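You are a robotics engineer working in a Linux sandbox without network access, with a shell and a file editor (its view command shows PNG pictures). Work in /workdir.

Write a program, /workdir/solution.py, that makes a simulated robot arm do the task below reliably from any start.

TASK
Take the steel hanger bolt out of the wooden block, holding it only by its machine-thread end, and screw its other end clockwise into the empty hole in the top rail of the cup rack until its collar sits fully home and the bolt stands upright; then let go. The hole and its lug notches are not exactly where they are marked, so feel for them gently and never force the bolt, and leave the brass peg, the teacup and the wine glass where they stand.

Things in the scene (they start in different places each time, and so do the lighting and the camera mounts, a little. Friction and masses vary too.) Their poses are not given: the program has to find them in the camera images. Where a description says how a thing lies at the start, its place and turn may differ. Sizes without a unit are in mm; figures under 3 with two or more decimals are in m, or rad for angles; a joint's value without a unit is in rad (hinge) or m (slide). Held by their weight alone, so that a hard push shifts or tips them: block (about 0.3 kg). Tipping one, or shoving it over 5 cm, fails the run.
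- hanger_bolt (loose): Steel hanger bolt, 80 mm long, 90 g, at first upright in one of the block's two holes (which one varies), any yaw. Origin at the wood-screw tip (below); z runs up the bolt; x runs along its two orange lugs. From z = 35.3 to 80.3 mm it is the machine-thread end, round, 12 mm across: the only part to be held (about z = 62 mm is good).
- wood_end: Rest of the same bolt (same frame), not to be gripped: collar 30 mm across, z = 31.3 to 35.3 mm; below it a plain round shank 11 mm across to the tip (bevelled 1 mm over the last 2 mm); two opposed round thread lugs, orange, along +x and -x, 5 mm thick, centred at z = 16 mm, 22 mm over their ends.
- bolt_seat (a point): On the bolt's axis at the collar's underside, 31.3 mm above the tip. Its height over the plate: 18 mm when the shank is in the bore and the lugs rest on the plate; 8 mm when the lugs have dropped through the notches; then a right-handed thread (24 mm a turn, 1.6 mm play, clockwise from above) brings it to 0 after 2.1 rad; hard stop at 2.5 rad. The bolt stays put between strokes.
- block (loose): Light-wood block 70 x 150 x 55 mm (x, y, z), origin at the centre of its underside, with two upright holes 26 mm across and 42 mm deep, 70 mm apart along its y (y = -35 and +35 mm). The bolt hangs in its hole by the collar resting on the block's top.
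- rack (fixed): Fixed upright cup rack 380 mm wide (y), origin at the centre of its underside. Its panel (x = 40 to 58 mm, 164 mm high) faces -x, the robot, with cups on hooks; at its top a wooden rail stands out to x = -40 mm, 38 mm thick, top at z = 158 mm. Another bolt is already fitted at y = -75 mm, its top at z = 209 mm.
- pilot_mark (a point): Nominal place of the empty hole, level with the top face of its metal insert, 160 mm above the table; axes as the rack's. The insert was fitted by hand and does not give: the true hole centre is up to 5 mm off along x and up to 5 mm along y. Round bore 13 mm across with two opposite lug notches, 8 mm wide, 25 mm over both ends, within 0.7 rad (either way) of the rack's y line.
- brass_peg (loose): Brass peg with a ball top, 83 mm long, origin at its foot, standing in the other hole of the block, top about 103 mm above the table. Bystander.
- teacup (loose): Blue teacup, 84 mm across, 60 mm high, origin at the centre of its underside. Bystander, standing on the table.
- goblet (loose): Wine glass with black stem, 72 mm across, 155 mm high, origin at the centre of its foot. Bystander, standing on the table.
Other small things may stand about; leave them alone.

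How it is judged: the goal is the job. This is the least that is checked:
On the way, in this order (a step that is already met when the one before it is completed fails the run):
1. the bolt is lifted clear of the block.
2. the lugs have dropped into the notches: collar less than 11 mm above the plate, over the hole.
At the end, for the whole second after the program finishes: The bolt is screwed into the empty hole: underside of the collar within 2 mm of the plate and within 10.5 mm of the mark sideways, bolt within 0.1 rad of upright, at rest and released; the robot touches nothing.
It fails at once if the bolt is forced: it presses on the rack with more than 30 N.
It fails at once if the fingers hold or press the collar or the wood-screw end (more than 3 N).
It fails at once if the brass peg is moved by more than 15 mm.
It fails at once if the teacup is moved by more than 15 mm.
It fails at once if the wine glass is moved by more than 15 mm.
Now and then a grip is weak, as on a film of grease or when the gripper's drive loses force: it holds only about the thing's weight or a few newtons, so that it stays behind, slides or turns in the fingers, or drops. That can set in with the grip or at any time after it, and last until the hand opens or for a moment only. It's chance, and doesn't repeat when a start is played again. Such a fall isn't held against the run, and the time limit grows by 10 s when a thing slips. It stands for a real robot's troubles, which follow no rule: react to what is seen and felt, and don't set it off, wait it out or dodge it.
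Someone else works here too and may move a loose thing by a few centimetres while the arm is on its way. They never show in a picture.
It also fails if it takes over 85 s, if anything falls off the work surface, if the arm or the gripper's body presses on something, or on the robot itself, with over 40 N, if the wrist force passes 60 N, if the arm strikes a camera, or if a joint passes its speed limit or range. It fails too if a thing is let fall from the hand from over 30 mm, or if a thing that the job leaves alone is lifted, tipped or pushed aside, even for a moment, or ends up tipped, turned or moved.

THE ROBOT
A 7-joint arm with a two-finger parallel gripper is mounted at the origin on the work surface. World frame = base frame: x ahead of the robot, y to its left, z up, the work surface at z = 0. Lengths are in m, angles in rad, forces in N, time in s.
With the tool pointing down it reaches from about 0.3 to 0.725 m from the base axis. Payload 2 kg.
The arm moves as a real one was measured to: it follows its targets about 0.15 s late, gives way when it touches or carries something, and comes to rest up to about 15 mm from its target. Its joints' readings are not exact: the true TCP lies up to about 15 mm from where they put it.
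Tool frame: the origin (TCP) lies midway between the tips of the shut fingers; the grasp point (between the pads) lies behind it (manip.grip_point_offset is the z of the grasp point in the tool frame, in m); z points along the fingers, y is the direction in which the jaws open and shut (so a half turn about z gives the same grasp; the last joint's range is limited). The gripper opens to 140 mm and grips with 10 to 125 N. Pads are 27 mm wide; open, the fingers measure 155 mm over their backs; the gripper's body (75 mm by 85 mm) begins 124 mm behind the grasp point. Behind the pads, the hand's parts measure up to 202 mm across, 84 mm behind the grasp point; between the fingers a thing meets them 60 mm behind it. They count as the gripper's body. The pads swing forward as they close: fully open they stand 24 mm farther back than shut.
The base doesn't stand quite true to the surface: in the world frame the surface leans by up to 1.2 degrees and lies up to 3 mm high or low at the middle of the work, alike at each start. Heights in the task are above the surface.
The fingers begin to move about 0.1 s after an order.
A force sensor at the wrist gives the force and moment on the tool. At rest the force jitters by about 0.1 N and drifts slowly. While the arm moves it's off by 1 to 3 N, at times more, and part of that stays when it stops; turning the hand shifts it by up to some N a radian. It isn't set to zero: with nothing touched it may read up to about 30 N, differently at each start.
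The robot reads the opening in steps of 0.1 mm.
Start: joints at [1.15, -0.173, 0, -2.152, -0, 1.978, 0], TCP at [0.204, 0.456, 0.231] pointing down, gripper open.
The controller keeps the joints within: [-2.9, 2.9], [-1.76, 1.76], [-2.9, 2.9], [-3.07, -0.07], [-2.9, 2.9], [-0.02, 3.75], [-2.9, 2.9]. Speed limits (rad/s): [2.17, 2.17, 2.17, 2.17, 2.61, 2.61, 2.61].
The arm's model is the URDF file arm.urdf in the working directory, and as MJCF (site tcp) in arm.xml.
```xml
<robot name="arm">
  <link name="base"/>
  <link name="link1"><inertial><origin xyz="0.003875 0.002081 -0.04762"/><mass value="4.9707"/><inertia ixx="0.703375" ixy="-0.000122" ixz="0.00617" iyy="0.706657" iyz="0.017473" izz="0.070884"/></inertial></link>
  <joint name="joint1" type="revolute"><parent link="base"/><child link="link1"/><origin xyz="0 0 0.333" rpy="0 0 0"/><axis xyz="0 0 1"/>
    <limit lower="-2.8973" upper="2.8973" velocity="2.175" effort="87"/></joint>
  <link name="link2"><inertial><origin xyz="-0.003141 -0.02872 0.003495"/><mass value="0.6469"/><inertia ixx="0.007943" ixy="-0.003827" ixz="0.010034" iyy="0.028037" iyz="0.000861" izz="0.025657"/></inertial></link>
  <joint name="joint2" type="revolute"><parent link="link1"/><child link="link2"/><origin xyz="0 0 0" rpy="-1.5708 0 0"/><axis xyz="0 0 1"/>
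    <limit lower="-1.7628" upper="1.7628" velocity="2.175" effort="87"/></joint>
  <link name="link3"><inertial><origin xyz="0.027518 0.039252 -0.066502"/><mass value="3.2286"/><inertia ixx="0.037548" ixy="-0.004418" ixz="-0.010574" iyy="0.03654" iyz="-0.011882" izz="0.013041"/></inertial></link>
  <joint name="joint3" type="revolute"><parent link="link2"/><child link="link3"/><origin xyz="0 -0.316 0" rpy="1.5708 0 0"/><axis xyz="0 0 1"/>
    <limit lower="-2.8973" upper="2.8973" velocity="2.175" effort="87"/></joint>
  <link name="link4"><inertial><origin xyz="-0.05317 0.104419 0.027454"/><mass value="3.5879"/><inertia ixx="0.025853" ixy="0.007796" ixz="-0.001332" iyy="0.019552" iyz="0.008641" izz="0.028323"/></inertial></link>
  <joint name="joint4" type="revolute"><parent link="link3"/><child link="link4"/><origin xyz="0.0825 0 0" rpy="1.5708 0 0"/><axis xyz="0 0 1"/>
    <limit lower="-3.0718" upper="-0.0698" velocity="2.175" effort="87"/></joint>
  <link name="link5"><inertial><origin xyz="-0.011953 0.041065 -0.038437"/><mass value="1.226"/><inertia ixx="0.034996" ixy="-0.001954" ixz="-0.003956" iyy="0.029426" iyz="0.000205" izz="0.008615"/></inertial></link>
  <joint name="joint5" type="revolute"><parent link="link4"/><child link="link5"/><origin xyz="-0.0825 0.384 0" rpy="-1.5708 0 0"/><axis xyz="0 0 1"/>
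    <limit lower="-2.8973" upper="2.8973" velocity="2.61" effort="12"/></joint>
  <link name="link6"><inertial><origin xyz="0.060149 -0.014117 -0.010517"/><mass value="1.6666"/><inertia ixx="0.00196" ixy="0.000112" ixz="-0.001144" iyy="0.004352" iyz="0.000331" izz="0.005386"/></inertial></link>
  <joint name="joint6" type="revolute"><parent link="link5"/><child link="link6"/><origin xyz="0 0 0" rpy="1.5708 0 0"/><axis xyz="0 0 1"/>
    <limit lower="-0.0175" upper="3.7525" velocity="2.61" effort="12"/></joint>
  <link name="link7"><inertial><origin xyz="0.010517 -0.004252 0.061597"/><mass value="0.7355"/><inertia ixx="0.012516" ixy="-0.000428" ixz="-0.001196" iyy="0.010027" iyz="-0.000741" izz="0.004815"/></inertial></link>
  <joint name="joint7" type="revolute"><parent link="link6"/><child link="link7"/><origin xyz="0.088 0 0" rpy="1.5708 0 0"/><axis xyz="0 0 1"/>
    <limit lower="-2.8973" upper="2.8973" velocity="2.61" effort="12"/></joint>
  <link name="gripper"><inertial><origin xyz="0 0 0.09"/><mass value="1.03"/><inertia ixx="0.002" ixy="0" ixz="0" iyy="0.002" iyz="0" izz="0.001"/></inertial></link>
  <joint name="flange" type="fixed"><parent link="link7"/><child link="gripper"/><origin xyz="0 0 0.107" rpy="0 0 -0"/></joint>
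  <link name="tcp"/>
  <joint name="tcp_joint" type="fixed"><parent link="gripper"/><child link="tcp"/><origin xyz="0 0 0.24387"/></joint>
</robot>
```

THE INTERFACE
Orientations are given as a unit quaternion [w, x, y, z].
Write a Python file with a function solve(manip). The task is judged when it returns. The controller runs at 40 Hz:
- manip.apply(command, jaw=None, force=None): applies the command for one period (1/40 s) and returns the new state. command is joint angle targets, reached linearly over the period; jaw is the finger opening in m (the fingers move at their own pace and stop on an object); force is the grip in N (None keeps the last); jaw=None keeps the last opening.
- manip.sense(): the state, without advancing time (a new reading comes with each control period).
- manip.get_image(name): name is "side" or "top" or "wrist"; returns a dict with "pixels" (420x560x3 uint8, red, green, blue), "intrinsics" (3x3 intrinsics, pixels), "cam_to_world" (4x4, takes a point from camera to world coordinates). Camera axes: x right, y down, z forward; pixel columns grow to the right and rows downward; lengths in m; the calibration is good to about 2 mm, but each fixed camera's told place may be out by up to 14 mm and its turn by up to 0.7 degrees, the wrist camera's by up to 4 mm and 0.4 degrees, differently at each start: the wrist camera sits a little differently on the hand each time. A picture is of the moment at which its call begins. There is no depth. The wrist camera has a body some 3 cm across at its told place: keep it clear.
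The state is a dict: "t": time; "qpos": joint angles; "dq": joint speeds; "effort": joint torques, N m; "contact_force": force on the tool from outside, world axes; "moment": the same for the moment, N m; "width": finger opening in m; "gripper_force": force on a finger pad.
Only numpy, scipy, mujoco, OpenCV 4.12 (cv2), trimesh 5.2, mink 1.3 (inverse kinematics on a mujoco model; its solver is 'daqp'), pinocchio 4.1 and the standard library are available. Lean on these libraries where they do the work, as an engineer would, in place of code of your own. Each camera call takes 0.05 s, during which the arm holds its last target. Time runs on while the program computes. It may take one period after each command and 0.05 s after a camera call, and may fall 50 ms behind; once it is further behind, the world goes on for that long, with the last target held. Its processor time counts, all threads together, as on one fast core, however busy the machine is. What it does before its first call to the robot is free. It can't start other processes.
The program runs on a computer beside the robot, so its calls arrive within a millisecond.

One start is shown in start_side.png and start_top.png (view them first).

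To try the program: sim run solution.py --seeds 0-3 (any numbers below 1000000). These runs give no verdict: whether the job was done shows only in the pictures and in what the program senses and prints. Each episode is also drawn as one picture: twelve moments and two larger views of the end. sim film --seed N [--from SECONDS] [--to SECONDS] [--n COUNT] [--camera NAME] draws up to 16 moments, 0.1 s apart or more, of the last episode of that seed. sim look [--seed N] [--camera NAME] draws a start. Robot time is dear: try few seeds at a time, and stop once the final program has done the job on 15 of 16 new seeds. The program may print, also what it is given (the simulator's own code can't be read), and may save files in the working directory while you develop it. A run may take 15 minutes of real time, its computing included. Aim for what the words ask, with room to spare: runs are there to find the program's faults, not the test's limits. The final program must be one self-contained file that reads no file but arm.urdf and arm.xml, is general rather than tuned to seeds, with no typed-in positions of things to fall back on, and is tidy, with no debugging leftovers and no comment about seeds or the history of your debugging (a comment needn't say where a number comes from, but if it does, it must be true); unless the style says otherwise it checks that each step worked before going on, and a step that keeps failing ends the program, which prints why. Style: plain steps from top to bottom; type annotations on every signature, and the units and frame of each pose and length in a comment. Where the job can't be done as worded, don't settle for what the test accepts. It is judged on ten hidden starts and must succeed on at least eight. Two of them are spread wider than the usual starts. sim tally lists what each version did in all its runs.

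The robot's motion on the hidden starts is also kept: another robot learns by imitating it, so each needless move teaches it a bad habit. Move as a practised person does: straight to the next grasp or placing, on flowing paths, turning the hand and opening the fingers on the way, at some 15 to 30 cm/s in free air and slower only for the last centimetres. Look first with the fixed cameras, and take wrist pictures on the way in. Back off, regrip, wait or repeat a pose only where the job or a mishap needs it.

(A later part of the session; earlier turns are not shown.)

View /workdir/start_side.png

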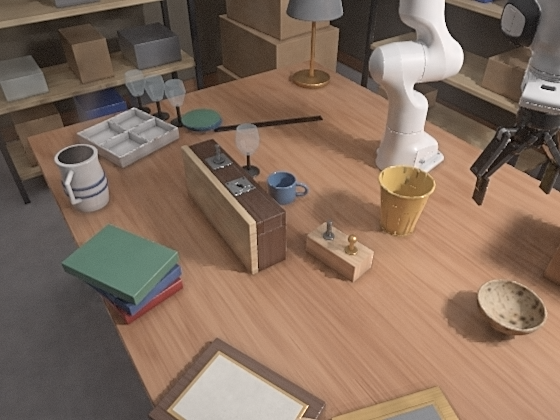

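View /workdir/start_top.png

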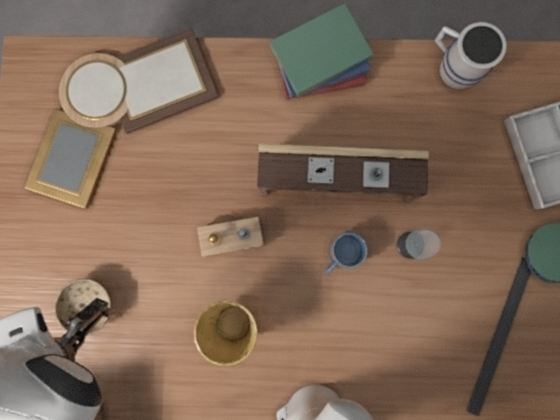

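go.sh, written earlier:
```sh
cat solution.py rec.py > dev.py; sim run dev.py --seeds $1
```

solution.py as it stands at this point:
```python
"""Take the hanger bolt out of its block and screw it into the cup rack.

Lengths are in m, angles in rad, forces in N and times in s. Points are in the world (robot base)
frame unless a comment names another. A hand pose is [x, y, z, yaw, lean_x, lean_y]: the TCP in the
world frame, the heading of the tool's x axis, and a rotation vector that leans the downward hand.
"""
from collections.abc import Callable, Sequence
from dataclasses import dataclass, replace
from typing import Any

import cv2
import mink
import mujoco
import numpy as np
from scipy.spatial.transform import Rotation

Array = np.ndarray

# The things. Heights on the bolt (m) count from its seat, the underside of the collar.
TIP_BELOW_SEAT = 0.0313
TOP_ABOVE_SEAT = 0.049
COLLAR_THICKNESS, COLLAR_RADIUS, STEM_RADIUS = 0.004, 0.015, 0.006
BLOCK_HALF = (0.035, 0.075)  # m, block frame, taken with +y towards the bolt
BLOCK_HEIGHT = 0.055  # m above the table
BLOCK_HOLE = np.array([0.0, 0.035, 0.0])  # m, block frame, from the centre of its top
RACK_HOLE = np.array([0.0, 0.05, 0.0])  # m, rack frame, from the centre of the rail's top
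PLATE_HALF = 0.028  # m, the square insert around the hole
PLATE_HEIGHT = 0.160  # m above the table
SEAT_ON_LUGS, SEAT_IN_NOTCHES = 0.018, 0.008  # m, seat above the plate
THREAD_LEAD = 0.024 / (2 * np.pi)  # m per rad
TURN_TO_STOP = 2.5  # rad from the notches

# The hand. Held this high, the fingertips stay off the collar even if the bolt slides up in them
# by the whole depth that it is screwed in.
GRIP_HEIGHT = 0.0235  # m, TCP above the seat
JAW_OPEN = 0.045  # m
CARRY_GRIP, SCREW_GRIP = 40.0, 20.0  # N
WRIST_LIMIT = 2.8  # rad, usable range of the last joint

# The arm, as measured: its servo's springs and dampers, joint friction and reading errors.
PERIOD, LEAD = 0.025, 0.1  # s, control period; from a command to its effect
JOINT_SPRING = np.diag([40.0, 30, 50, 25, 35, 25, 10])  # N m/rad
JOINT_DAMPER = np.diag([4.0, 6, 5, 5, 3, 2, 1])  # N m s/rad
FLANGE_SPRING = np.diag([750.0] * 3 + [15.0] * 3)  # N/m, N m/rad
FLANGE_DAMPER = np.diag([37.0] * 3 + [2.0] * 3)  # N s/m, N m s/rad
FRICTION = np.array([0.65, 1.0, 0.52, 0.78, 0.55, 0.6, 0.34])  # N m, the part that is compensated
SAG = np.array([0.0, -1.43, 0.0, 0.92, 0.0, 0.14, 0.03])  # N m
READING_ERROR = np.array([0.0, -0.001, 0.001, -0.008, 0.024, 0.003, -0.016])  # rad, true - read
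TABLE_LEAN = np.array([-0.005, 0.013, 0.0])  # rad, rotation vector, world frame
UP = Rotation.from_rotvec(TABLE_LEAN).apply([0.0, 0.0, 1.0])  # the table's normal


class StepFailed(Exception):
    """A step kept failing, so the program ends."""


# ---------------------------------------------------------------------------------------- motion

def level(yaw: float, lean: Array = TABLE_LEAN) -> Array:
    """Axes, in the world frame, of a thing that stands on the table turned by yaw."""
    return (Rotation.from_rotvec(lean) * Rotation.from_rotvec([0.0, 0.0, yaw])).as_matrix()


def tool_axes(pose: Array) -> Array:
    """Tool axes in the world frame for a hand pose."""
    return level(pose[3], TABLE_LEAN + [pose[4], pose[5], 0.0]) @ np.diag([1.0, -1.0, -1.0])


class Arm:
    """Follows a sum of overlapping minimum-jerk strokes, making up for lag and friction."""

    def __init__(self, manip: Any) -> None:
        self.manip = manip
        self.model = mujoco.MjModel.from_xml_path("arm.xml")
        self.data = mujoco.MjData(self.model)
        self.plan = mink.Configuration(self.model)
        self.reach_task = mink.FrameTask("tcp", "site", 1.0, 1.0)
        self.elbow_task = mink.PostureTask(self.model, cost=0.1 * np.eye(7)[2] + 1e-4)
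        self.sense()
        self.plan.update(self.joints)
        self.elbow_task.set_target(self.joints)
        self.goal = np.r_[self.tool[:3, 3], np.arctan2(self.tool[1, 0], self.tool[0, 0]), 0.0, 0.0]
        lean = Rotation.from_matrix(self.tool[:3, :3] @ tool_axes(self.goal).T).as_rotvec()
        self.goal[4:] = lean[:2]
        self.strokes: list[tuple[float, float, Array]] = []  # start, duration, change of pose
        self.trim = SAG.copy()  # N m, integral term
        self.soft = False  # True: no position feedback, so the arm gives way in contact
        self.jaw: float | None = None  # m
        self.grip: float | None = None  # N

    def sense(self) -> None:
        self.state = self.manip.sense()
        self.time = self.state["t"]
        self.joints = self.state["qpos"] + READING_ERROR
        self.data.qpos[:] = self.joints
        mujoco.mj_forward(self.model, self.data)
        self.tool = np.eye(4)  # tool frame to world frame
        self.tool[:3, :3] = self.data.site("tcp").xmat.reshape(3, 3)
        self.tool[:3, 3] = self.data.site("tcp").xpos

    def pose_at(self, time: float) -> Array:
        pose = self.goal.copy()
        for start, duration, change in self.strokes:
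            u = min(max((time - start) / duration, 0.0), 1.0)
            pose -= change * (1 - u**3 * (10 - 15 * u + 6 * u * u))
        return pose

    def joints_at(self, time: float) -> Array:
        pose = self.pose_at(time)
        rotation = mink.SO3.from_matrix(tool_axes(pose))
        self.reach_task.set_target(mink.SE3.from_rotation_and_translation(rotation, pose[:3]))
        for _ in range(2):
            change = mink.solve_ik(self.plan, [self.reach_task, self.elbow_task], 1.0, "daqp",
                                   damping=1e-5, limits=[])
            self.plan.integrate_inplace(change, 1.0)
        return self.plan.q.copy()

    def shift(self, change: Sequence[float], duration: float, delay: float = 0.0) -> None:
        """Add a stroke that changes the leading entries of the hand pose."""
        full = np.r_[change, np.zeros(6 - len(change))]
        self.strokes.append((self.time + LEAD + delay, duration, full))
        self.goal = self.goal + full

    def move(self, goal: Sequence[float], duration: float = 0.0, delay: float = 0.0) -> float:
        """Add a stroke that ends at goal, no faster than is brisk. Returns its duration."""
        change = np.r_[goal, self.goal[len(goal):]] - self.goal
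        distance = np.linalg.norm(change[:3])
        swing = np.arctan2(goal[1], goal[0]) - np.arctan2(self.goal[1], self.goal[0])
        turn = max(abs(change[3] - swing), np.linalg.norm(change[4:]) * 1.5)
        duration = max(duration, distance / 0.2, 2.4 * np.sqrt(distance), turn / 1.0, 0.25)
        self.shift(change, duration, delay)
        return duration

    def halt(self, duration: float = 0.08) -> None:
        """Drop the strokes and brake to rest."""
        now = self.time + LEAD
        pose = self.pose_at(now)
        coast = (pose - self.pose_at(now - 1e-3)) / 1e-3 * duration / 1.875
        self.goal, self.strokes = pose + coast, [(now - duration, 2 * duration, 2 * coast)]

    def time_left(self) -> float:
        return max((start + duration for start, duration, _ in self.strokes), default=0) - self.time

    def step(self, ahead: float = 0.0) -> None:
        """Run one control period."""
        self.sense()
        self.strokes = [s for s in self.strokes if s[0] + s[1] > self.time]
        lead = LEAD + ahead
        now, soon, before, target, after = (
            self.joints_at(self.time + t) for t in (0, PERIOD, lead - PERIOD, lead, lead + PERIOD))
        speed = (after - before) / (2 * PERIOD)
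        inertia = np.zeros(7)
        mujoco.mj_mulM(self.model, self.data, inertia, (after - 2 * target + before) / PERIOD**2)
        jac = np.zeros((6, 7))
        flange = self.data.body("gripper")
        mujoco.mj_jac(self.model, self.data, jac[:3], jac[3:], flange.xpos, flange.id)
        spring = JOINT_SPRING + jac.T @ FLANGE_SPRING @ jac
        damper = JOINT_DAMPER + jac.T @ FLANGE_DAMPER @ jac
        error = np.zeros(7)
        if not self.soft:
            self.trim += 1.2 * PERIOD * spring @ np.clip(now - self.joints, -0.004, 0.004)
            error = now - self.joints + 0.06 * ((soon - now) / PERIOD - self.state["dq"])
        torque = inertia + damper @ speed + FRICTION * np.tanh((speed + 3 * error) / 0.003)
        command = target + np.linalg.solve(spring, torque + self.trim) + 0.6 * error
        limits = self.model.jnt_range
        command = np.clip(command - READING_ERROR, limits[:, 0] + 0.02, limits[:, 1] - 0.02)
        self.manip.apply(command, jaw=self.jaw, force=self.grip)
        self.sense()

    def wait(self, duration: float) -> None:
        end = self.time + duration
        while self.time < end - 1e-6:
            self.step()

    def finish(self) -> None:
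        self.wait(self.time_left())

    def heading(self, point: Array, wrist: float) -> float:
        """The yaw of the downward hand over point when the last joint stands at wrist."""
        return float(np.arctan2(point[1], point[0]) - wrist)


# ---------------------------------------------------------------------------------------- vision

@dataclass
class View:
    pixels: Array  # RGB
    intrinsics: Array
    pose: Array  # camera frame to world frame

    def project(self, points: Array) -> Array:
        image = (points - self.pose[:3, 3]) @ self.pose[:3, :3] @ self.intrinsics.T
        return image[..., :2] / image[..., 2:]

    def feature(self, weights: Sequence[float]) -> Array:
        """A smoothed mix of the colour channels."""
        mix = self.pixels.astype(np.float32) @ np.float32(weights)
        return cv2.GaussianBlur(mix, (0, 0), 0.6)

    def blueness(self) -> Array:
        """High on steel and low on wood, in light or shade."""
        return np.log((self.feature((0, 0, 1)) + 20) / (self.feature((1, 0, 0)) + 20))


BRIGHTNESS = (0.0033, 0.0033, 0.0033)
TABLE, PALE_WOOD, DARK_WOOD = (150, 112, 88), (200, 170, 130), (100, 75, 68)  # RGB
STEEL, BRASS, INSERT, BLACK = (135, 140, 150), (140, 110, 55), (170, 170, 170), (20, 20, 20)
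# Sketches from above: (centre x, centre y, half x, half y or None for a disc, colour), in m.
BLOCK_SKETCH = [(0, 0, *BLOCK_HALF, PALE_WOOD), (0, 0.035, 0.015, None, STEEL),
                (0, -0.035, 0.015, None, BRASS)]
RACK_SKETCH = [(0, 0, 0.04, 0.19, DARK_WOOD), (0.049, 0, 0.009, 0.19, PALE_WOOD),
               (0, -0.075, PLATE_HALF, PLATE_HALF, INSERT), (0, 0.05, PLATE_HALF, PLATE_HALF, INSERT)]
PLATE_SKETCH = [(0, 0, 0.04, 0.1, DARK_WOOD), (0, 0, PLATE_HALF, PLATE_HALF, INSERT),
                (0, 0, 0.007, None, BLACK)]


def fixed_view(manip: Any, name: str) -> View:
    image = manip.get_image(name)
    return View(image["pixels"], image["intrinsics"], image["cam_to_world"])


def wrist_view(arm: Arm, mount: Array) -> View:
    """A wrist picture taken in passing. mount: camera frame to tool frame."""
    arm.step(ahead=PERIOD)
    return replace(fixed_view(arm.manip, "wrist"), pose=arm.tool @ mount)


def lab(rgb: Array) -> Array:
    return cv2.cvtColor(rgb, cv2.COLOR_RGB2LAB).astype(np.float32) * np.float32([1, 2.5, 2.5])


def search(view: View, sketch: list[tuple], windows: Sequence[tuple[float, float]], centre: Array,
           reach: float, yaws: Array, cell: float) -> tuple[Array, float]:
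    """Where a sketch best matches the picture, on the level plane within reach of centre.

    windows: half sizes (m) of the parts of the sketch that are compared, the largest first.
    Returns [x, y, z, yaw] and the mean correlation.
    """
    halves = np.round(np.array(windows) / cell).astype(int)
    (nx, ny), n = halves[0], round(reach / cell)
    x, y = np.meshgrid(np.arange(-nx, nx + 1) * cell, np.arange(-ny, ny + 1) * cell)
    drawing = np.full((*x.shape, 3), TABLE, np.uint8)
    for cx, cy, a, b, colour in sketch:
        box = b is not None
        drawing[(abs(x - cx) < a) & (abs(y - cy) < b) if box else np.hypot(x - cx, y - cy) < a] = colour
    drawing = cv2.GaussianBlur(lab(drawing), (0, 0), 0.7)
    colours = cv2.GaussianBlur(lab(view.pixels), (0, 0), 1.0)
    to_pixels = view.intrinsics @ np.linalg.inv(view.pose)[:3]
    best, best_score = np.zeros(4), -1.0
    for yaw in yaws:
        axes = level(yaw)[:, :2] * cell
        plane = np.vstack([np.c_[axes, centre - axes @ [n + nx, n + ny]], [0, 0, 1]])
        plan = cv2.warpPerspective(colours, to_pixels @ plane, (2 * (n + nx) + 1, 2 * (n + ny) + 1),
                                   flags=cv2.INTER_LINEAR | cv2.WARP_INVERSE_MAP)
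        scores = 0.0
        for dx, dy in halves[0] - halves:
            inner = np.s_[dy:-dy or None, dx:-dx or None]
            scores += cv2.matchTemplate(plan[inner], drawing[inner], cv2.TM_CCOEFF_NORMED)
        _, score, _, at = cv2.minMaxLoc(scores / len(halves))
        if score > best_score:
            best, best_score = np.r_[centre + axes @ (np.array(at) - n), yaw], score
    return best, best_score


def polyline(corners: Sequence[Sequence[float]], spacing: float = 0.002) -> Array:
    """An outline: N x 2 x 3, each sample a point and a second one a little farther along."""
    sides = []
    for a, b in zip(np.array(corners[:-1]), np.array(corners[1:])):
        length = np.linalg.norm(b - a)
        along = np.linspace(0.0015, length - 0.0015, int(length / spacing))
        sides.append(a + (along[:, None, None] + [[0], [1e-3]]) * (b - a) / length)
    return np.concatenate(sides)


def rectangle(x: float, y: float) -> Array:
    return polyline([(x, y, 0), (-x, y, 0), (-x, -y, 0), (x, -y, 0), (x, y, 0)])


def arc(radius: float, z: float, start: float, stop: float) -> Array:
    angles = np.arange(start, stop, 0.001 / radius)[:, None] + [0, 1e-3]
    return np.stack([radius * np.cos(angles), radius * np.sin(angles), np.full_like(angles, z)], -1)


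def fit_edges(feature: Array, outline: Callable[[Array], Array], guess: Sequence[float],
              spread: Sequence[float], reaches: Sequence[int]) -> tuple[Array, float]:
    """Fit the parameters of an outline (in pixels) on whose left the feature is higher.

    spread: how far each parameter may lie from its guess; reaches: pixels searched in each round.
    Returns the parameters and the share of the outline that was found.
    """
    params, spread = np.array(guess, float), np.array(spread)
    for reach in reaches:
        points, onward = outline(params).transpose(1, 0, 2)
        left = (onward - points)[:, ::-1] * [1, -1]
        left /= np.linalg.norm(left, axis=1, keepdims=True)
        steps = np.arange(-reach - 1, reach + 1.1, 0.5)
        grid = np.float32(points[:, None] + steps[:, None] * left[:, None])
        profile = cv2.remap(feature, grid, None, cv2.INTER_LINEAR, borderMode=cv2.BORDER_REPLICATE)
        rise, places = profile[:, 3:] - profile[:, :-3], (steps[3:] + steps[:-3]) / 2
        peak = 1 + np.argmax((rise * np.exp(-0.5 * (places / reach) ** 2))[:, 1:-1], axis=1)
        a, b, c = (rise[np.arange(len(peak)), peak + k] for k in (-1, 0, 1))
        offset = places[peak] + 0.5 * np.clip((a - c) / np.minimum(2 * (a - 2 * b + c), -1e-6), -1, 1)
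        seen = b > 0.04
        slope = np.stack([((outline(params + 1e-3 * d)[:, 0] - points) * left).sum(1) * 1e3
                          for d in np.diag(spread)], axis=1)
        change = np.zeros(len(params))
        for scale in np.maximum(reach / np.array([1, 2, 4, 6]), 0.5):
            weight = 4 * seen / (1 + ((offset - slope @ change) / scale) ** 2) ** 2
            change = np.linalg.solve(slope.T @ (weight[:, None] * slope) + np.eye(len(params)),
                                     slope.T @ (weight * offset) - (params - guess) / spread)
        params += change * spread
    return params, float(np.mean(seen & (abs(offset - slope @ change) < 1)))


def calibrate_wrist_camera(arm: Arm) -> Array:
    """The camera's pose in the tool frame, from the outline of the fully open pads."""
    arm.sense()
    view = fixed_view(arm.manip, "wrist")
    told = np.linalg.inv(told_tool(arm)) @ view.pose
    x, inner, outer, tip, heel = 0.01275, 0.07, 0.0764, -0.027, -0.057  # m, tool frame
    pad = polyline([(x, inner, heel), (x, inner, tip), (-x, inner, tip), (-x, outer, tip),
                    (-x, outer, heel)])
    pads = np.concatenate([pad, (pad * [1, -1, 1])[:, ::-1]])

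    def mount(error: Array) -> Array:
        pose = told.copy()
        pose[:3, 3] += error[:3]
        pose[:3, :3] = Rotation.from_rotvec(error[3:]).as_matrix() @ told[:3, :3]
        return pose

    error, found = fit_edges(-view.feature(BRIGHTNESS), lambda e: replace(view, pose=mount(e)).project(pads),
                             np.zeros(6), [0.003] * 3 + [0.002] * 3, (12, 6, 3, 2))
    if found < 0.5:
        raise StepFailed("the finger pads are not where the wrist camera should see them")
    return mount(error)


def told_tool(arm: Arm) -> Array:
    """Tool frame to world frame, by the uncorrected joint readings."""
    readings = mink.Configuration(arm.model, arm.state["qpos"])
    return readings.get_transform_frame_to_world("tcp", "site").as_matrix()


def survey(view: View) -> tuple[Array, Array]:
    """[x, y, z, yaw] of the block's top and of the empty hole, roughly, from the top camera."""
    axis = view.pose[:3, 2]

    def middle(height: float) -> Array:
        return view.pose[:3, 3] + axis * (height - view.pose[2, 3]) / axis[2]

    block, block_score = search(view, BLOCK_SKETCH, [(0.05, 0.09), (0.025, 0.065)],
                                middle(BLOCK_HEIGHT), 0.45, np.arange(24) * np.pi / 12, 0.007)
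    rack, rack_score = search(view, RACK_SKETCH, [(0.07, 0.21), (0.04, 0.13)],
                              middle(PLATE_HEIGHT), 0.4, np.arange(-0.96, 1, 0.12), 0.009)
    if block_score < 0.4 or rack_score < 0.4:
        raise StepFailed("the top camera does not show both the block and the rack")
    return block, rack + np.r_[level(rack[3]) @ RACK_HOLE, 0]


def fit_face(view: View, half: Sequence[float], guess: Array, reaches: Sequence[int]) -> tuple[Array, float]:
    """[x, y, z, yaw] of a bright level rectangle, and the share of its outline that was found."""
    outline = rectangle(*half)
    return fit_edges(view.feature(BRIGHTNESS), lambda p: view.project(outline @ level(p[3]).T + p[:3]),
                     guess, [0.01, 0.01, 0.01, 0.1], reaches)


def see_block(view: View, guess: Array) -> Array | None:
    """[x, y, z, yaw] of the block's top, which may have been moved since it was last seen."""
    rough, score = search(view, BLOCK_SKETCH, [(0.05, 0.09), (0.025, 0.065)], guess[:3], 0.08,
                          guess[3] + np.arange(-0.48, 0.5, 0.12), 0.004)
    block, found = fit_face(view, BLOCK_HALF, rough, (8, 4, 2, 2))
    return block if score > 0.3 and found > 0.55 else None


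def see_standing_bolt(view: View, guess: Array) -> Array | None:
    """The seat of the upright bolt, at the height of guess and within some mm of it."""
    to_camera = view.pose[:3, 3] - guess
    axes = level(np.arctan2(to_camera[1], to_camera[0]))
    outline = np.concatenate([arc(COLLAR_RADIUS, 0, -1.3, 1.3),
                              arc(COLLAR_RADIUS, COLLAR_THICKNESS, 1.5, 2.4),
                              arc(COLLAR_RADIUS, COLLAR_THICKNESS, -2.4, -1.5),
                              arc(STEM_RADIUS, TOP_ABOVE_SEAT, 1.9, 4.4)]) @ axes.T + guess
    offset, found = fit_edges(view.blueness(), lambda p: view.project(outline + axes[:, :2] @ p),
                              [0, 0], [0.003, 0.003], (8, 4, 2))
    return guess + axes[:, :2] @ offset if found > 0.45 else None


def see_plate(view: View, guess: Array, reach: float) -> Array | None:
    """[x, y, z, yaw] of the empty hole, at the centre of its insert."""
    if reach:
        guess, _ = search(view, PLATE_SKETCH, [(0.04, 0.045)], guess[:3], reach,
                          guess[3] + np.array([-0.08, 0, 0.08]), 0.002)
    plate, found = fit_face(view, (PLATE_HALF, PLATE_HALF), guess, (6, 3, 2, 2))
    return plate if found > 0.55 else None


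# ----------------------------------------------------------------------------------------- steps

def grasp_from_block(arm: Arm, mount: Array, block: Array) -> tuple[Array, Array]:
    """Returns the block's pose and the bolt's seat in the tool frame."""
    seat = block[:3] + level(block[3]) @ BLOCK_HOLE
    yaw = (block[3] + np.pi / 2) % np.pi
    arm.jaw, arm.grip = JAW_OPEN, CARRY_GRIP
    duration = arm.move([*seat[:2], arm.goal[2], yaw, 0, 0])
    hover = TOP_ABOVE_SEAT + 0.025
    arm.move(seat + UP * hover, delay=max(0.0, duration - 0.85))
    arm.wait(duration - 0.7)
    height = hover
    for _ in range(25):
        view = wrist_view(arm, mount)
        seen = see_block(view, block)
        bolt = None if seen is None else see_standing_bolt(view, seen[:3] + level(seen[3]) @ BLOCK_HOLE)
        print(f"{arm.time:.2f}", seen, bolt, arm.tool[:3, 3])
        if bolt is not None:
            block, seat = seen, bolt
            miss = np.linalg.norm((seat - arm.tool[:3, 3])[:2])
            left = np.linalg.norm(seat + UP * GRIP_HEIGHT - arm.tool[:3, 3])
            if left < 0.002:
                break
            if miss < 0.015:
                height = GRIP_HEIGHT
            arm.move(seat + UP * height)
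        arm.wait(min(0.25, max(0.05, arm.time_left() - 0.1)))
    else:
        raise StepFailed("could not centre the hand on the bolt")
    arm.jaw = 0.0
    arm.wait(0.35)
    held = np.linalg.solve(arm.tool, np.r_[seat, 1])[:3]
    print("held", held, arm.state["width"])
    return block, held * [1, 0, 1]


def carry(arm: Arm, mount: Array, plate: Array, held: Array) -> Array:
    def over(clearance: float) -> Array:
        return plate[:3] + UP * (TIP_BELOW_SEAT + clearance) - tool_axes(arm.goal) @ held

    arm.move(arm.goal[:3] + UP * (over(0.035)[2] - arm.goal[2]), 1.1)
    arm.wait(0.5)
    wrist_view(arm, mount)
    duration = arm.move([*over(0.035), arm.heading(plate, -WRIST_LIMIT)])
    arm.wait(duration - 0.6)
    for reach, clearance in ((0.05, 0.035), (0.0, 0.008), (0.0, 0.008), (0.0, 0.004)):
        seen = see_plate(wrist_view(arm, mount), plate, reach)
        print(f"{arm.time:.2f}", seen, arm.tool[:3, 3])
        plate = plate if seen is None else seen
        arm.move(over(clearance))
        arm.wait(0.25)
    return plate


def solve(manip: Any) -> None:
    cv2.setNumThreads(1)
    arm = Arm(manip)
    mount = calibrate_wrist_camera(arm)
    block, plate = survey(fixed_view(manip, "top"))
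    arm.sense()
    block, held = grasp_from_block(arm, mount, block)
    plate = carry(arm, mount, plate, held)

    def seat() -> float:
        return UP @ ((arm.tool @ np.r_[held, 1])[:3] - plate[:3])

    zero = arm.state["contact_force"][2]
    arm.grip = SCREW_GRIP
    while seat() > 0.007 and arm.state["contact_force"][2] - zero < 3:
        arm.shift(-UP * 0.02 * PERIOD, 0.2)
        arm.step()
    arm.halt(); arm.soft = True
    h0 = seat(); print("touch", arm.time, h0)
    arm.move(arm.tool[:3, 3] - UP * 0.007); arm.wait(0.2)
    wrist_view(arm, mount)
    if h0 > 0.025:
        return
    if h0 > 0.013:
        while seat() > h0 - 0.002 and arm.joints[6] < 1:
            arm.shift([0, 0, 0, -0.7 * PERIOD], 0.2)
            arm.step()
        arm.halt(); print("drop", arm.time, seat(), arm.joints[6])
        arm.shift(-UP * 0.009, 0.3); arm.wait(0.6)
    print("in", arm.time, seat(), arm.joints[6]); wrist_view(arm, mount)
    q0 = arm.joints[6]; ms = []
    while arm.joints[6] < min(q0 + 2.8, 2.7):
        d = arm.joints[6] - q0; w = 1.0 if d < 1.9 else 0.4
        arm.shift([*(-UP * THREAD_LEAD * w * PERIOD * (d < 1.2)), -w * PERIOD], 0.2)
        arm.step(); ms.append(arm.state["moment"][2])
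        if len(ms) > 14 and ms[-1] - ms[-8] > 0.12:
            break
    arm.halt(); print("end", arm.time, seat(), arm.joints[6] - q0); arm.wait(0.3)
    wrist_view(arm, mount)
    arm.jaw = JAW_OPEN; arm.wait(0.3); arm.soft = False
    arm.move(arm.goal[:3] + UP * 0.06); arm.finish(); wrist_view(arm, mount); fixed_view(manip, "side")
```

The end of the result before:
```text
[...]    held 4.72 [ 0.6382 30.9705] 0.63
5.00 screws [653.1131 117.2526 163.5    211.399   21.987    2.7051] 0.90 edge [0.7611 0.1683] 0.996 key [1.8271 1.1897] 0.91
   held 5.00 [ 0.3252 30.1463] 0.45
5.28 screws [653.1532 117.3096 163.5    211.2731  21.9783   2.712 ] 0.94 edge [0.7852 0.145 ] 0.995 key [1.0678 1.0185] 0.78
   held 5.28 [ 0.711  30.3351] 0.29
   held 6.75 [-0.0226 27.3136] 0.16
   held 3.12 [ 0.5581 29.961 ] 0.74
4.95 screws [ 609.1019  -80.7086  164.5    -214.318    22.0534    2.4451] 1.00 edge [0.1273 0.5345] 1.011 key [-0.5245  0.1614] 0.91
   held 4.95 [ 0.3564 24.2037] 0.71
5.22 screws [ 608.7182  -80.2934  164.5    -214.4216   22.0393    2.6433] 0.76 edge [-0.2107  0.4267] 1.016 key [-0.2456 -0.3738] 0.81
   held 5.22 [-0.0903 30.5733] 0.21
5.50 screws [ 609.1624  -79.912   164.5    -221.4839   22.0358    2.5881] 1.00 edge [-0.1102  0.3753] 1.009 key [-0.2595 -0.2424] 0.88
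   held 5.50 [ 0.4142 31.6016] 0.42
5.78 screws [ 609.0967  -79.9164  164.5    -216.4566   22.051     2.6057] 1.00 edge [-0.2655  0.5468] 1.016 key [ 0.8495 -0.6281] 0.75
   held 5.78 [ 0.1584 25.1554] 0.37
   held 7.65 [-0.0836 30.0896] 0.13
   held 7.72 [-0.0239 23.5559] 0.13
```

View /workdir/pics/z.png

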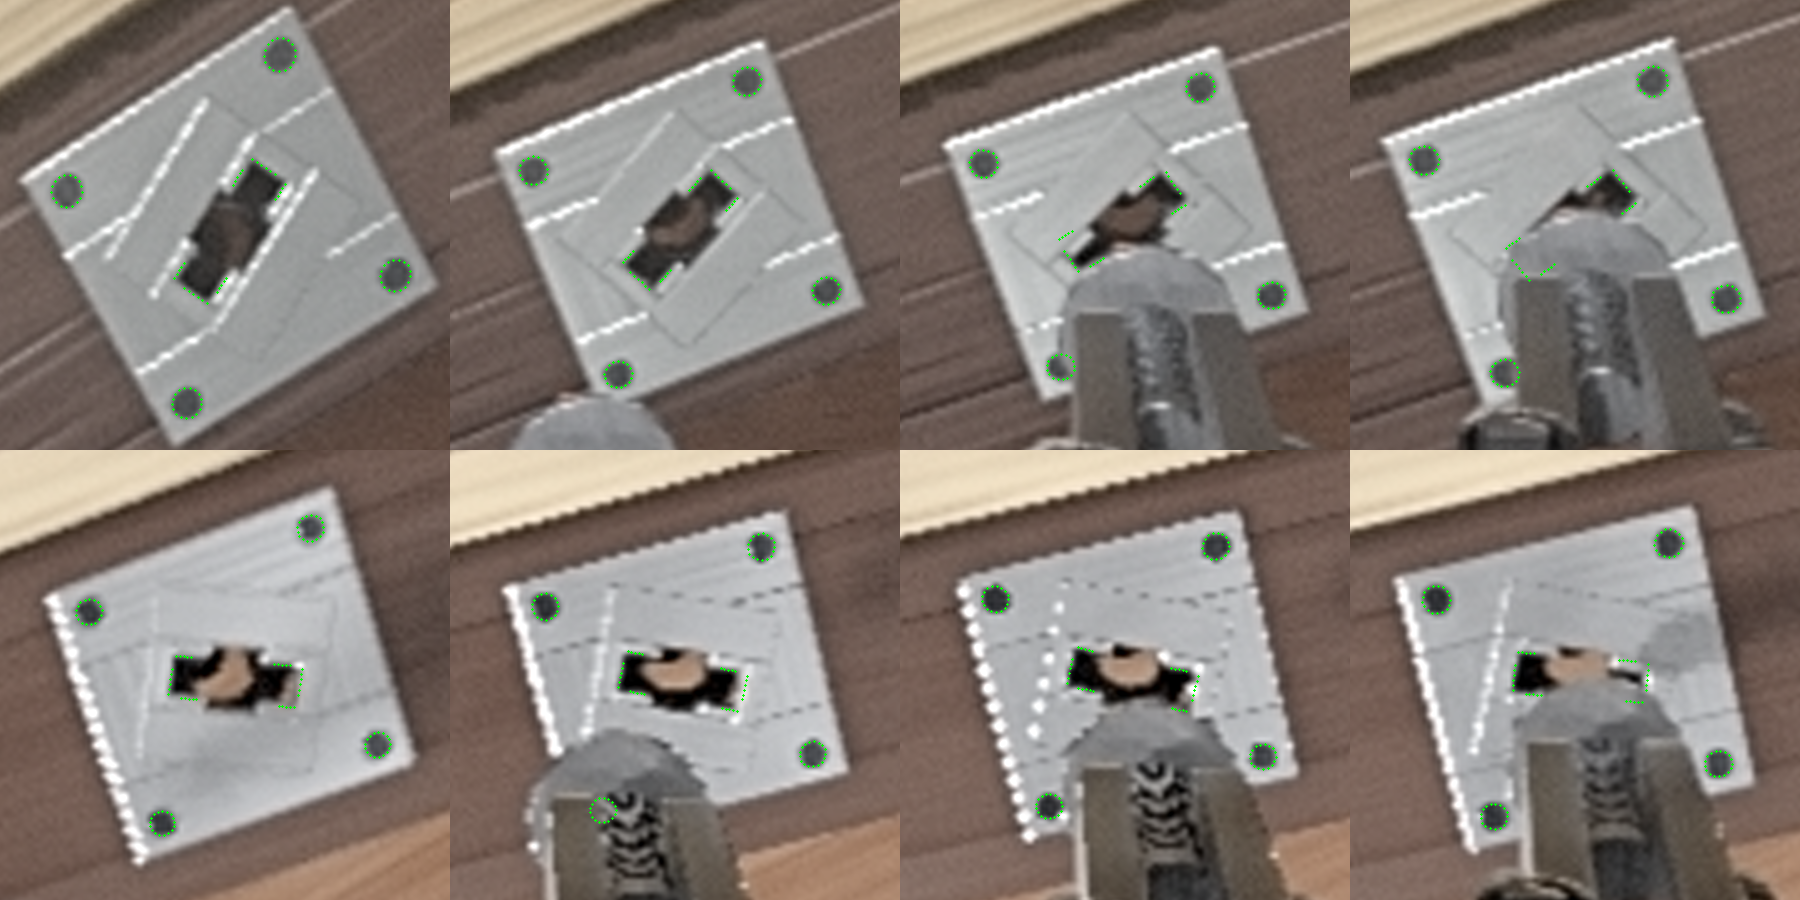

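```bash
cd /workdir; python - <<'E'
s=open('solution.py').read()
a=s.index('def see_plate(')
s=s[:a]+'''def see_plate(view: View, guess: Array, wide: bool) -> Array | None:
    """[x, y, z, yaw] of the empty hole, midway between the four screw heads of its insert."""
    rough = guess
    if wide:
        rough, _ = search(view, PLATE_SKETCH, [(0.04, 0.045)], guess[:3], 0.06,
                          guess[3] + np.array([-0.08, 0, 0.08]), 0.002)
    head = arc(0.00265, 0, 0, 2 * np.pi)[:, ::-1]
    heads = np.concatenate([head + [x, y, 0] for x in (-0.022, 0.022) for y in (-0.022, 0.022)])
    plate, found = fit_edges(view.feature(BRIGHTNESS),
                             lambda p: view.project(heads @ level(p[3]).T + p[:3]),
                             rough, [0.004, 0.004, 0.001, 0.1], (4, 3, 2, 2))
    return plate if found > 0.6 else None


# ------------------------------------------------------------------------------ fetching the bolt

def holding(arm: Arm) -> bool:
    return 0.005 < arm.state["width"] < 0.016


def close_hand(arm: Arm) -> bool:
    """Shut the fingers and tell whether the stem is between them."""
    arm.jaw = 0.0
    end = arm.time + 1.0
    while arm.time < end and not (holding(arm) and arm.state["gripper_force"] > 0.7 * GRIP):
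        arm.step()
    return holding(arm)


def rack_distance(points: Array, plate: Array) -> float:
    """The least level distance from points to the rack's footprint."""
    local = (points - plate[:3]) @ level(plate[3]) + RACK_HOLE
    return np.linalg.norm(np.maximum(abs(local[:, :2] - [0.009, 0]) - [0.049, 0.19], 0), axis=1).min()


def grasp_yaw(seat: Array, block: Array, plate: Array) -> float:
    """Jaws across the block, away from the peg, unless the knuckles would come near the rack."""
    across = (block[3] + np.pi / 2) % np.pi
    knuckles = np.array([[x, y, 0] for x in (-0.02, 0.02) for y in (-0.065, 0.065)])  # tool frame
    yaws = [across + turn for turn in sorted(np.arange(-7, 8) * 0.2, key=abs)]
    yaws = [yaw for yaw in yaws if abs(yaw - np.arctan2(seat[1], seat[0])) < WRIST_LIMIT]
    return max(yaws, key=lambda yaw: min(rack_distance(seat + knuckles @ level(yaw).T, plate), 0.025))


def reach_bolt(arm: Arm, mount: Array, block: Array, plate: Array) -> tuple[Array, Array | None]:
    """Bring the open fingers around the bolt in the block, correcting by wrist pictures on the way.

    Returns the block's pose and the bolt's seat, or None for it if the bolt is not in the block.
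    """
    seat = block[:3] + level(block[3]) @ BLOCK_HOLE
    arm.jaw = JAW_OPEN
    height = hover = TOP_ABOVE_SEAT + 0.025
    duration = arm.move([*seat[:2], arm.goal[2], grasp_yaw(seat, block, plate), 0, 0])
    arm.move(seat + UP * hover, delay=max(0.0, duration - 0.8))
    arm.wait(duration - 0.75)
    blind = 0
    for _ in range(30):
        view = wrist_view(arm, mount)
        seen = see_block(view, block)
        block = block if seen is None else seen
        seat = block[:3] + level(block[3]) @ BLOCK_HOLE
        bolt = None if seen is None else see_standing_bolt(view, seat)
        blind = blind + 1 if bolt is None else 0
        if blind > 4:
            return block, None
        if bolt is not None:
            seat = bolt
        miss = np.linalg.norm((seat + UP * height - arm.goal[:3])[:2])
        print(f"{arm.time:.2f}", seen, bolt, arm.tool[:3, 3], miss)
        if height == GRIP_HEIGHT and miss > 0.008:
            arm.halt()
            arm.move([*arm.goal[:2], seat[2] + hover])
            arm.finish()
            height = hover
        elif bolt is not None:
            gap = seat + UP * GRIP_HEIGHT - arm.tool[:3, 3]
            if np.linalg.norm(gap[:2]) < 0.0015 and abs(gap[2]) < 0.005:
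                arm.move(seat + UP * GRIP_HEIGHT)
                return block, seat
            if np.linalg.norm(gap[:2]) < 0.015:
                height = GRIP_HEIGHT
        if bolt is not None or height == hover:
            yaw = grasp_yaw(seat, block, plate) if miss > 0.015 else arm.goal[3]
            arm.move([*(seat + UP * height), yaw], 0.3)
        arm.wait(0.175)
    raise StepFailed("could not centre the hand on the bolt")


def carry(arm: Arm, mount: Array, plate: Array, held: Array) -> Array | None:
    """Lift the bolt and bring it over the hole. held: its seat in the tool frame.

    Returns the hole's pose as the wrist camera sees it, or None if the bolt was lost on the way.
    """
    yaw = arm.heading(plate, -WRIST_LIMIT)

    def over_hole() -> Array:
        axes = tool_axes(np.array([0, 0, 0, yaw, 0, 0]))
        return plate[:3] + UP * (TIP_BELOW_SEAT + CARRY_CLEARANCE) - axes @ held

    def kept_for(duration: float) -> bool:
        end = arm.time + duration
        while arm.time < end and holding(arm):
            arm.step()
        return holding(arm)

    arm.move(arm.goal[:3] + UP * (over_hole()[2] - arm.goal[2]), 1.1)
    if not kept_for(0.55) or not kept_for(arm.move([*over_hole(), yaw]) - 0.65):
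        return None
    arrival, sightings = arm.time + arm.time_left(), 0
    for _ in range(10):
        seen = see_plate(wrist_view(arm, mount), plate, wide=sightings == 0)
        print(f"{arm.time:.2f}", seen, arm.tool[:3, 3])
        if seen is not None:
            plate, sightings = seen, sightings + 1
            arm.move(over_hole(), 0.35)
            if sightings > 1 and arm.time > arrival - 0.35:
                return plate
        if not kept_for(0.125):
            return None
    raise StepFailed("the wrist camera does not find the empty hole")


# ------------------------------------------------------------------------------------- screwing in

class Screwing:
    """The steps at the hole. Heights are the seat's above the plate, if the bolt has not slipped."""

    def __init__(self, arm: Arm, plate: Array, held: Array) -> None:
        self.arm = arm
        self.plate = plate  # [x, y, z, yaw] of the hole
        self.held = held  # the seat in the tool frame
        self.torques: list[tuple[float, float]] = []  # last joint's angle, N m about the vertical

    def height(self) -> float:
        return UP @ ((self.arm.tool @ np.r_[self.held, 1])[:3] - self.plate[:3])

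    def press(self, rate: float = 0.0, feed: float = 0.03) -> None:
        """One period of leaning on the bolt with some 5 N while turning clockwise at rate (rad/s).

        The hand follows it down at up to feed (m/s), but never as low as the collar can be.
        """
        arm = self.arm
        lowest = UP @ self.plate[:3] + SEAT_ON_LUGS + COLLAR_THICKNESS
        sink = UP @ arm.goal[:3] - max(UP @ arm.tool[:3, 3] - PRESS_DEPTH, lowest)
        arm.shift([*(-UP * np.clip(sink, 0, feed * PERIOD)), -rate * PERIOD], 0.15)
        arm.step()
        self.torques.append((arm.joints[6], arm.state["moment"][2]))

    def resisted(self) -> bool:
        """Has the torque just risen more steeply than the sensor drifts with turning?"""
        angles, torques = np.array(self.torques).T
        before = torques[(angles > angles[-1] - 0.25) & (angles <= max(angles[-1] - 0.1, angles[0]))]
        return len(before) > 0 and torques[-2:].mean() - before.mean() > SNUG_TORQUE

    def can_turn(self) -> bool:
        return self.arm.joints[6] < WRIST_LIMIT - 0.1 and holding(self.arm)

    def settle(self) -> float:
        """Press without turning until the bolt has stopped sinking. Returns its height."""
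        heights = [self.height()]
        while len(heights) < 7 or heights[-7] - heights[-1] > 0.0004:
            self.press()
            heights.append(self.height())
        return heights[-1]

    def ease_back(self) -> float:
        """Turn back a little, off the wall of the notches. Returns the bolt's height."""
        self.arm.halt()
        for _ in range(16):
            self.press(-0.55 if self.arm.joints[6] > -WRIST_LIMIT - 0.02 else 0.0)
        self.torques.clear()
        return self.settle()

    def lower(self, mount: Array) -> bool:
        """Lower the bolt into the bore, with a last look on the way. True if it came to bear."""
        arm = self.arm
        forces = [arm.state["contact_force"][2]]
        looked = False
        while self.height() > SEAT_IN_NOTCHES - 0.003 and holding(arm):
            clearance = self.height() - TIP_BELOW_SEAT
            if not looked and clearance < 0.022:
                looked, seen = True, see_plate(wrist_view(arm, mount), self.plate, wide=False)
                if seen is not None:
                    self.plate = seen
            aim = self.plate[:3] - arm.goal[:3] - tool_axes(arm.goal) @ self.held
            speed = 0.05 if clearance > 0.015 else 0.025  # m/s
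            arm.shift(0.5 * (aim - UP * (UP @ aim)) - UP * speed * PERIOD, 0.2)
            arm.step()
            forces.append(arm.state["contact_force"][2])
            if len(forces) > 10 and min(forces[-2:]) - np.median(forces[-30:]) > TOUCH_FORCE:
                arm.halt()
                arm.soft = True
                print("touch", arm.time, self.height(), self.plate, arm.tool[:3, 3] + arm.tool[:3, :3] @ self.held - self.plate[:3])
                return True
        arm.halt()
        arm.soft = True
        return False

    def feel_for_bore(self) -> None:
        """The bolt bears too high: circle and turn until it sinks, which shows it is in the bore."""
        top, offset = self.height(), np.zeros(2)
        for t in np.arange(0, 8, PERIOD):
            if self.height() < top - 0.005 or not holding(self.arm):
                break
            spiral = min(0.002 * t, 0.009) * np.array([np.cos(5 * t), np.sin(5 * t)])
            self.arm.shift(spiral - offset, 0.15)
            offset = spiral
            self.press(0.45)
        else:
            raise StepFailed("the bolt does not go into the hole")
        self.arm.shift(-offset, 0.3)
        self.torques.clear()
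        self.settle()

    def find_notches(self) -> bool:
        """Turn the lugs on the plate until they drop through. True if they came to rest as deep as due."""
        top, start = self.height(), self.arm.joints[6]
        while self.height() > top - 0.004:
            if self.arm.joints[6] > start + np.pi + 0.5 or not self.can_turn():
                return False
            self.press(0.9 if self.height() > top - 0.0006 else 0.3)
            top = max(top, self.height())
            if self.resisted():
                print("ease", self.arm.time, self.height())
                self.ease_back()
                for _ in range(24):
                    if self.height() > top - 0.004:
                        self.press(0.3)
        drop = top - self.settle()
        print("drop", self.arm.time, drop, self.arm.joints[6])
        return 0.0065 < drop < 0.0125

    def screw_home(self) -> bool:
        """Turn from the notches until snug. True if the bolt followed the thread all the way."""
        top, start = self.height(), self.arm.joints[6]
        self.torques.clear()
        turned = 0.0
        while turned < TURN_TO_STOP + 0.35 and self.can_turn():
            self.press(1.3 if turned < 1.85 else 0.4)
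            turned = self.arm.joints[6] - start
            if abs(top - self.height() - min(turned * THREAD_LEAD, SEAT_IN_NOTCHES)) > 0.0035:
                print("off thread", turned, top - self.height())
                break
            if self.resisted():
                print("snug", self.arm.time, turned, top - self.height(), self.height())
                return turned > 2.0
        return False

    def regrip(self) -> None:
        """Let go, wind the hand back and grip the stem where it is clear of the collar at any depth."""
        arm = self.arm
        arm.halt()
        arm.move(arm.tool[:3, 3])
        arm.wait(0.15)
        arm.jaw = JAW_OPEN
        arm.wait(0.2)
        arm.soft = False
        height = SEAT_ON_LUGS + COLLAR_THICKNESS + 0.014
        arm.move([*(self.plate[:3] + UP * height), arm.heading(self.plate, -WRIST_LIMIT)])
        arm.finish()
        if not close_hand(arm):
            raise StepFailed("the bolt is no longer standing in the hole")
        arm.soft = True

    def screw_by_feel(self) -> bool:
        """Turn slowly from an unknown depth. True at a stop that easing back does not get past."""
        self.torques.clear()
        stop = -np.inf
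        while self.can_turn():
            self.press(0.5)
            if self.resisted():
                print("resisted", self.arm.time, self.arm.joints[6], self.height())
                if abs(self.arm.joints[6] - stop) < 0.15:
                    return True
                stop, top = self.arm.joints[6], self.height()
                if self.ease_back() < top - 0.003:
                    stop = -np.inf
        return False

    def let_go(self) -> None:
        arm = self.arm
        arm.halt()
        arm.jaw = JAW_OPEN
        arm.wait(0.1)
        arm.move(arm.tool[:3, 3] + UP * 0.06, 0.7)
        arm.wait(0.2)
        arm.soft = False
        arm.finish()


# ---------------------------------------------------------------------------------------- the job

def do_job(manip: Any) -> None:
    # 1. Calibrate the wrist camera and find the block and the rack from above.
    arm = Arm(manip)
    mount = calibrate_wrist_camera(arm)
    block, plate = survey(fixed_view(manip, "top"))
    arm.sense()

    # 2. Take the bolt out of the block and lower it into the hole; fetch it again if it is lost.
    for _ in range(4):
        block, seat = reach_bolt(arm, mount, block, plate)
        if seat is None:
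            raise StepFailed("the bolt is not in the block")
        if not close_hand(arm):
            print("The fingers closed on nothing.")
            continue
        held = np.linalg.solve(arm.tool, np.r_[seat, 1])[:3] * [1, 0, 1]  # tool frame
        print("held", held, arm.state["width"], arm.time)
        plate[2] += UP @ (block[:3] - plate[:3]) + PLATE_HEIGHT - BLOCK_HEIGHT
        hole = carry(arm, mount, plate, held)
        if hole is not None:
            break
        print("The bolt slipped out of the fingers.", arm.time)
        arm.halt(0.25)
    else:
        raise StepFailed("could not keep hold of the bolt")
    screwing = Screwing(arm, hole, held)
    bears = screwing.lower(mount)
    if bears and screwing.height() > SEAT_ON_LUGS + 0.006:
        print("The bolt bears too high; feeling for the bore.")
        screwing.feel_for_bore()

    # 3. Drop the lugs through the notches and screw the bolt home.
    if bears and screwing.height() > SEAT_IN_NOTCHES + 0.003:
        bears = screwing.find_notches()
    home = bears and screwing.screw_home()

    # 4. If it did not follow the hand, grip it afresh and go on by feel.
    for _ in range(3):
        if not home:
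            print("The bolt did not follow the hand; gripping it afresh.")
            screwing.regrip()
            home = screwing.screw_by_feel()

    # 5. Let go.
    screwing.let_go()
    if not home:
        raise StepFailed("the bolt never came snug")


def solve(manip: Any) -> None:
    cv2.setNumThreads(1)
    try:
        do_job(manip)
        print("The bolt is screwed home.")
    except StepFailed as reason:
        print(f"Stopped: {reason}.")
'''
s=s.replace("CARRY_GRIP, SCREW_GRIP = 40.0, 20.0  # N\n","""GRIP = 35.0  # N
CARRY_CLEARANCE = 0.03  # m, bolt tip above the plate
TOUCH_FORCE = 2.5  # N
PRESS_DEPTH = 0.007  # m, how far below the hand it is aimed in order to lean on the bolt
SNUG_TORQUE = 0.09  # N m
""")
s=s.replace("        self.grip: float | None = None  # N\n","").replace("force=self.grip","force=GRIP")
s=s.replace("[0.65, 1.0, 0.52, 0.78, 0.55, 0.6, 0.34]","[0.7, 1.1, 0.55, 0.9, 0.55, 0.8, 0.4]")
open('solution.py','w').write(s)
E
sh go.sh 2-5
```

```text
seed 2: stopped at 85.00 s: out of time (85.0 s, 0.14 s of it while the program computed)
  peaks (forces smoothed over 0.04 s; joint_speed as a share of its limit): {'wrist_N': 8.33, 'joint_speed': 0.69}
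  printed:
    0.82 [0.4336 0.3238 0.0616 0.2403] [0.4279 0.357  0.0615] [0.2613 0.4341 0.2269] 0.012059006687271922
    1.02 [0.4341 0.3237 0.0615 0.2397] [0.4273 0.3577 0.0615] [0.3259 0.4064 0.2167] 0.0009211622877171824
    1.22 [0.4345 0.324  0.0608 0.2384] [0.4266 0.3588 0.0608] [0.3825 0.3758 0.1809] 0.0013118958677842023
    1.42 [0.4344 0.3243 0.0608 0.2363] [0.4254 0.3592 0.0607] [0.4183 0.3618 0.1431] 0.0012693135845880906
    1.62 [0.4338 0.3244 0.0605 0.2359] [0.4248 0.3593 0.0605] [0.4262 0.3593 0.1328] 0.0005247446358620666
    1.82 [0.434  0.3245 0.0604 0.2357] [0.4251 0.3596 0.0603] [0.4259 0.3593 0.103 ] 0.00042642425046339504
    2.02 [0.4341 0.3245 0.0611 0.2364] [0.4252 0.3595 0.061 ] [0.4249 0.3596 0.085 ] 0.00019075853199909912
    held [-0.0002  0.      0.0235] 0.009432000000000001 2.3417
    4.67 [ 0.6093 -0.0806  0.1653 -0.2153] [ 0.5932 -0.004   0.25  ]
    4.82 [ 0.6092 -0.0805  0.1651 -0.2151] [ 0.6074 -0.036   0.25  ]
    4.97 [ 0.609  -0.0803  0.165  -0.2171] [ 0.607  -0.0603  0.2495]
    5.12 [ 0.6093 -0.0801  0.165  -0.2174] [ 0.6073 -0.0746  0.2498]
    touch 6.8417 0.01665903091164415 [ 0.6093 -0.08    0.165  -0.2158] [-0.0001  0.0004  0.0167]
    ease 7.0167 0.016427767403715147
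    ease 8.3667 0.01515573268725696
    ease 9.5417 0.015220285026617179
    ease 10.7167 0.015228039755264922
    ease 11.8917 0.015262195387024334
    ease 13.0667 0.015253335988398993
    ease 14.2417 0.015248076476439857
    ease 15.4167 0.015227201848162801
    ease 16.5917 0.015233577940384435
    ease 17.7667 0.01528048380409397
    ease 18.9417 0.015245506961300396
    ease 20.1167 0.015242664192882482
    ease 21.2917 0.015235245143225816
    ease 22.4667 0.01524325327653309
    ease 23.6417 0.015251447389727966
    ease 24.8167 0.015262781743174941
    ease 25.9917 0.01523912663684846
    ease 27.1667 0.015245586025161281
    ease 28.3417 0.015232753969845799
    ease 29.5167 0.015232158886262144
    ease 30.6917 0.015224980396217024
    ease 31.8667 0.015250182731130978
    ease 33.0417 0.015256316680916565
    ease 34.2167 0.015247134126353354
    ease 35.3917 0.015251287051292826
    ease 36.5667 0.015239684103523594
    ease 37.7417 0.01530206789630061
    ease 38.9167 0.01530045428668037
    ease 40.0917 0.015276185853485872
    ease 41.2667 0.01525905311027667
    ease 42.4417 0.015270091956844818
    ease 43.6167 0.01531241618587665
    ease 44.7917 0.015281825948451304
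    ease 45.9667 0.015256244383617971
    ease 47.1417 0.015282473408394802
    ease 48.3167 0.015300992187984665
    ease 49.4917 0.015303045999422274
    ease 50.6667 0.015323659379459283
    ease 51.8417 0.015271350698980288
    ease 53.0167 0.015286654756930968
    ease 54.1917 0.01528160261000696
    ease 55.3667 0.015275058529610834
    ease 56.5417 0.015289498620797284
    ease 57.7167 0.015286700589705103
    ease 58.8917 0.015296690472925058
    ease 60.0667 0.01529383685459222
    ease 61.2417 0.01531580424187849
    ease 62.4167 0.015330432844752861
    ease 63.5917 0.015301450698104851
    ease 64.7667 0.01532639596979347
    ease 65.9417 0.015314697784841883
    ease 67.1167 0.015313175811615298
    ease 68.2917 0.015318694541710124
    ease 69.4667 0.015317675033562074
    ease 70.6417 0.015327116317739505
    ease 71.8167 0.015285121178866667
    ease 72.9917 0.015307685861346123
    ease 74.1667 0.0152841977704655
    ease 75.3417 0.015294491891160472
    ease 76.5167 0.015309541716382463
    ease 77.6917 0.0152841049739646
    ease 78.8667 0.015332734458990792
    ease 80.0417 0.01529224790480655
    ease 81.2167 0.015348623421371098
    ease 82.3917 0.015305899250563741
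    ease 83.5667 0.015316093877976467
    ease 84.7417 0.015311994531075172
seed 3: ran (3.68 s, 0.15 s of it while the program computed)
  peaks (forces smoothed over 0.04 s; joint_speed as a share of its limit): {'wrist_N': 2.52, 'joint_speed': 0.38}
  printed:
    0.82 [0.4344 0.3798 0.0625 2.9241] [0.4296 0.3457 0.0627] [0.2577 0.4274 0.2268] 0.005571494249732979
    1.02 [0.4353 0.3801 0.062  2.9253] [0.4301 0.3462 0.0623] [0.3214 0.3961 0.2186] 0.0006696561668745174
    1.23 [0.4362 0.3807 0.061  2.9253] [0.4299 0.3476 0.0612] [0.3841 0.3701 0.1847] 0.0014668111128429476
    1.43 None None [0.4217 0.3517 0.1445] 0.0016540287752153714
    1.62 None None [0.4293 0.3482 0.1358] 0.0
    1.82 None None [0.4293 0.3474 0.1351] 0.0
    2.02 None None [0.4293 0.3473 0.1351] 0.0
    Stopped: the bolt is not in the block.
    id afc61 end 2.3
seed 4: ran (3.9 s, 0.12 s of it while the program computed)
  peaks (forces smoothed over 0.04 s; joint_speed as a share of its limit): {'wrist_N': 2.71, 'joint_speed': 0.44}
  printed:
    1.25 [0.5022 0.3074 0.0601 3.144 ] [0.504  0.273  0.0602] [0.3635 0.3584 0.2269] 0.010032448346533307
    1.45 [0.5028 0.3075 0.0597 3.1456] [0.5041 0.2728 0.0598] [0.4234 0.3209 0.218 ] 0.00021786092211440724
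    1.65 None None [0.4761 0.2904 0.1821] 0.0012939316772488138
    1.85 None None [0.4992 0.2766 0.1421] 0.0
    2.05 None None [0.5029 0.2733 0.1345] 0.0
    2.25 None None [0.5031 0.2732 0.1341] 0.0
    Stopped: the bolt is not in the block.
    id 85ecf end 2.5
seed 5: ran (16.42 s, 0.14 s of it while the program computed)
  peaks (forces smoothed over 0.04 s; joint_speed as a share of its limit): {'wrist_N': 6.64, 'joint_speed': 0.72}
  printed:
    0.67 [0.377  0.2935 0.061  0.0238] [0.3779 0.3276 0.0608] [0.2234 0.4386 0.2272] 0.002954200102889233
    0.87 [0.3773 0.2938 0.0607 0.0239] [0.3775 0.3283 0.0605] [0.2748 0.4026 0.2175] 0.0007780230073388543
    1.07 [0.3774 0.2944 0.0616 0.0225] [0.3769 0.3302 0.0614] [0.3308 0.3627 0.1805] 0.0020384118297562177
    1.27 [0.378  0.2949 0.0613 0.0256] [0.3762 0.3315 0.0611] [0.3683 0.3363 0.1425] 0.0014413872213641168
    1.47 [0.3779 0.2945 0.0609 0.0245] [0.3759 0.3309 0.0608] [0.3763 0.3311 0.1338] 0.0006477957087142179
    1.67 [0.3781 0.2947 0.0612 0.0257] [0.3764 0.3311 0.061 ] [0.3766 0.3311 0.1036] 0.0004909078775266007
    1.87 [0.3781 0.2947 0.061  0.0255] [0.376  0.3313 0.0609] [0.3762 0.3313 0.0855] 0.0004094610205230731
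    held [0.0001 0.     0.0237] 0.009563 2.1917
    4.07 [ 0.6159  0.0675  0.1639 -0.1219] [0.556  0.1452 0.2483]
    4.22 [ 0.6162  0.0675  0.1638 -0.1205] [0.5836 0.1154 0.2484]
    4.37 [ 0.6164  0.0677  0.1636 -0.1247] [0.6003 0.0897 0.248 ]
    4.52 [ 0.6166  0.0678  0.1637 -0.1224] [0.6109 0.0733 0.2484]
    touch 6.1667 0.0181139538349718 [ 0.6167  0.0677  0.1637 -0.1195] [0.     0.0003 0.0181]
    drop 9.2417 0.009868847645365886 -0.4127488854110136
    snug 9.4167 0.025894319497416718 6.356650010357068e-05 0.008181539689502342
    The bolt did not follow the hand; gripping it afresh.
    resisted 13.0917 -2.7033226823362186 0.012087832655910657
    resisted 14.1167 -2.695760729578228 0.012083074688067894
    The bolt is screwed home.
    id 4fdb9 end 15.0
seed 2 drawn, picture: /workdir/pics/film_30_2.png
seed 3 drawn, picture: /workdir/pics/film_30_3.png
seed 4 drawn, picture: /workdir/pics/film_30_4.png
seed 5 drawn, picture: /workdir/pics/film_30_5.png
4 run
```

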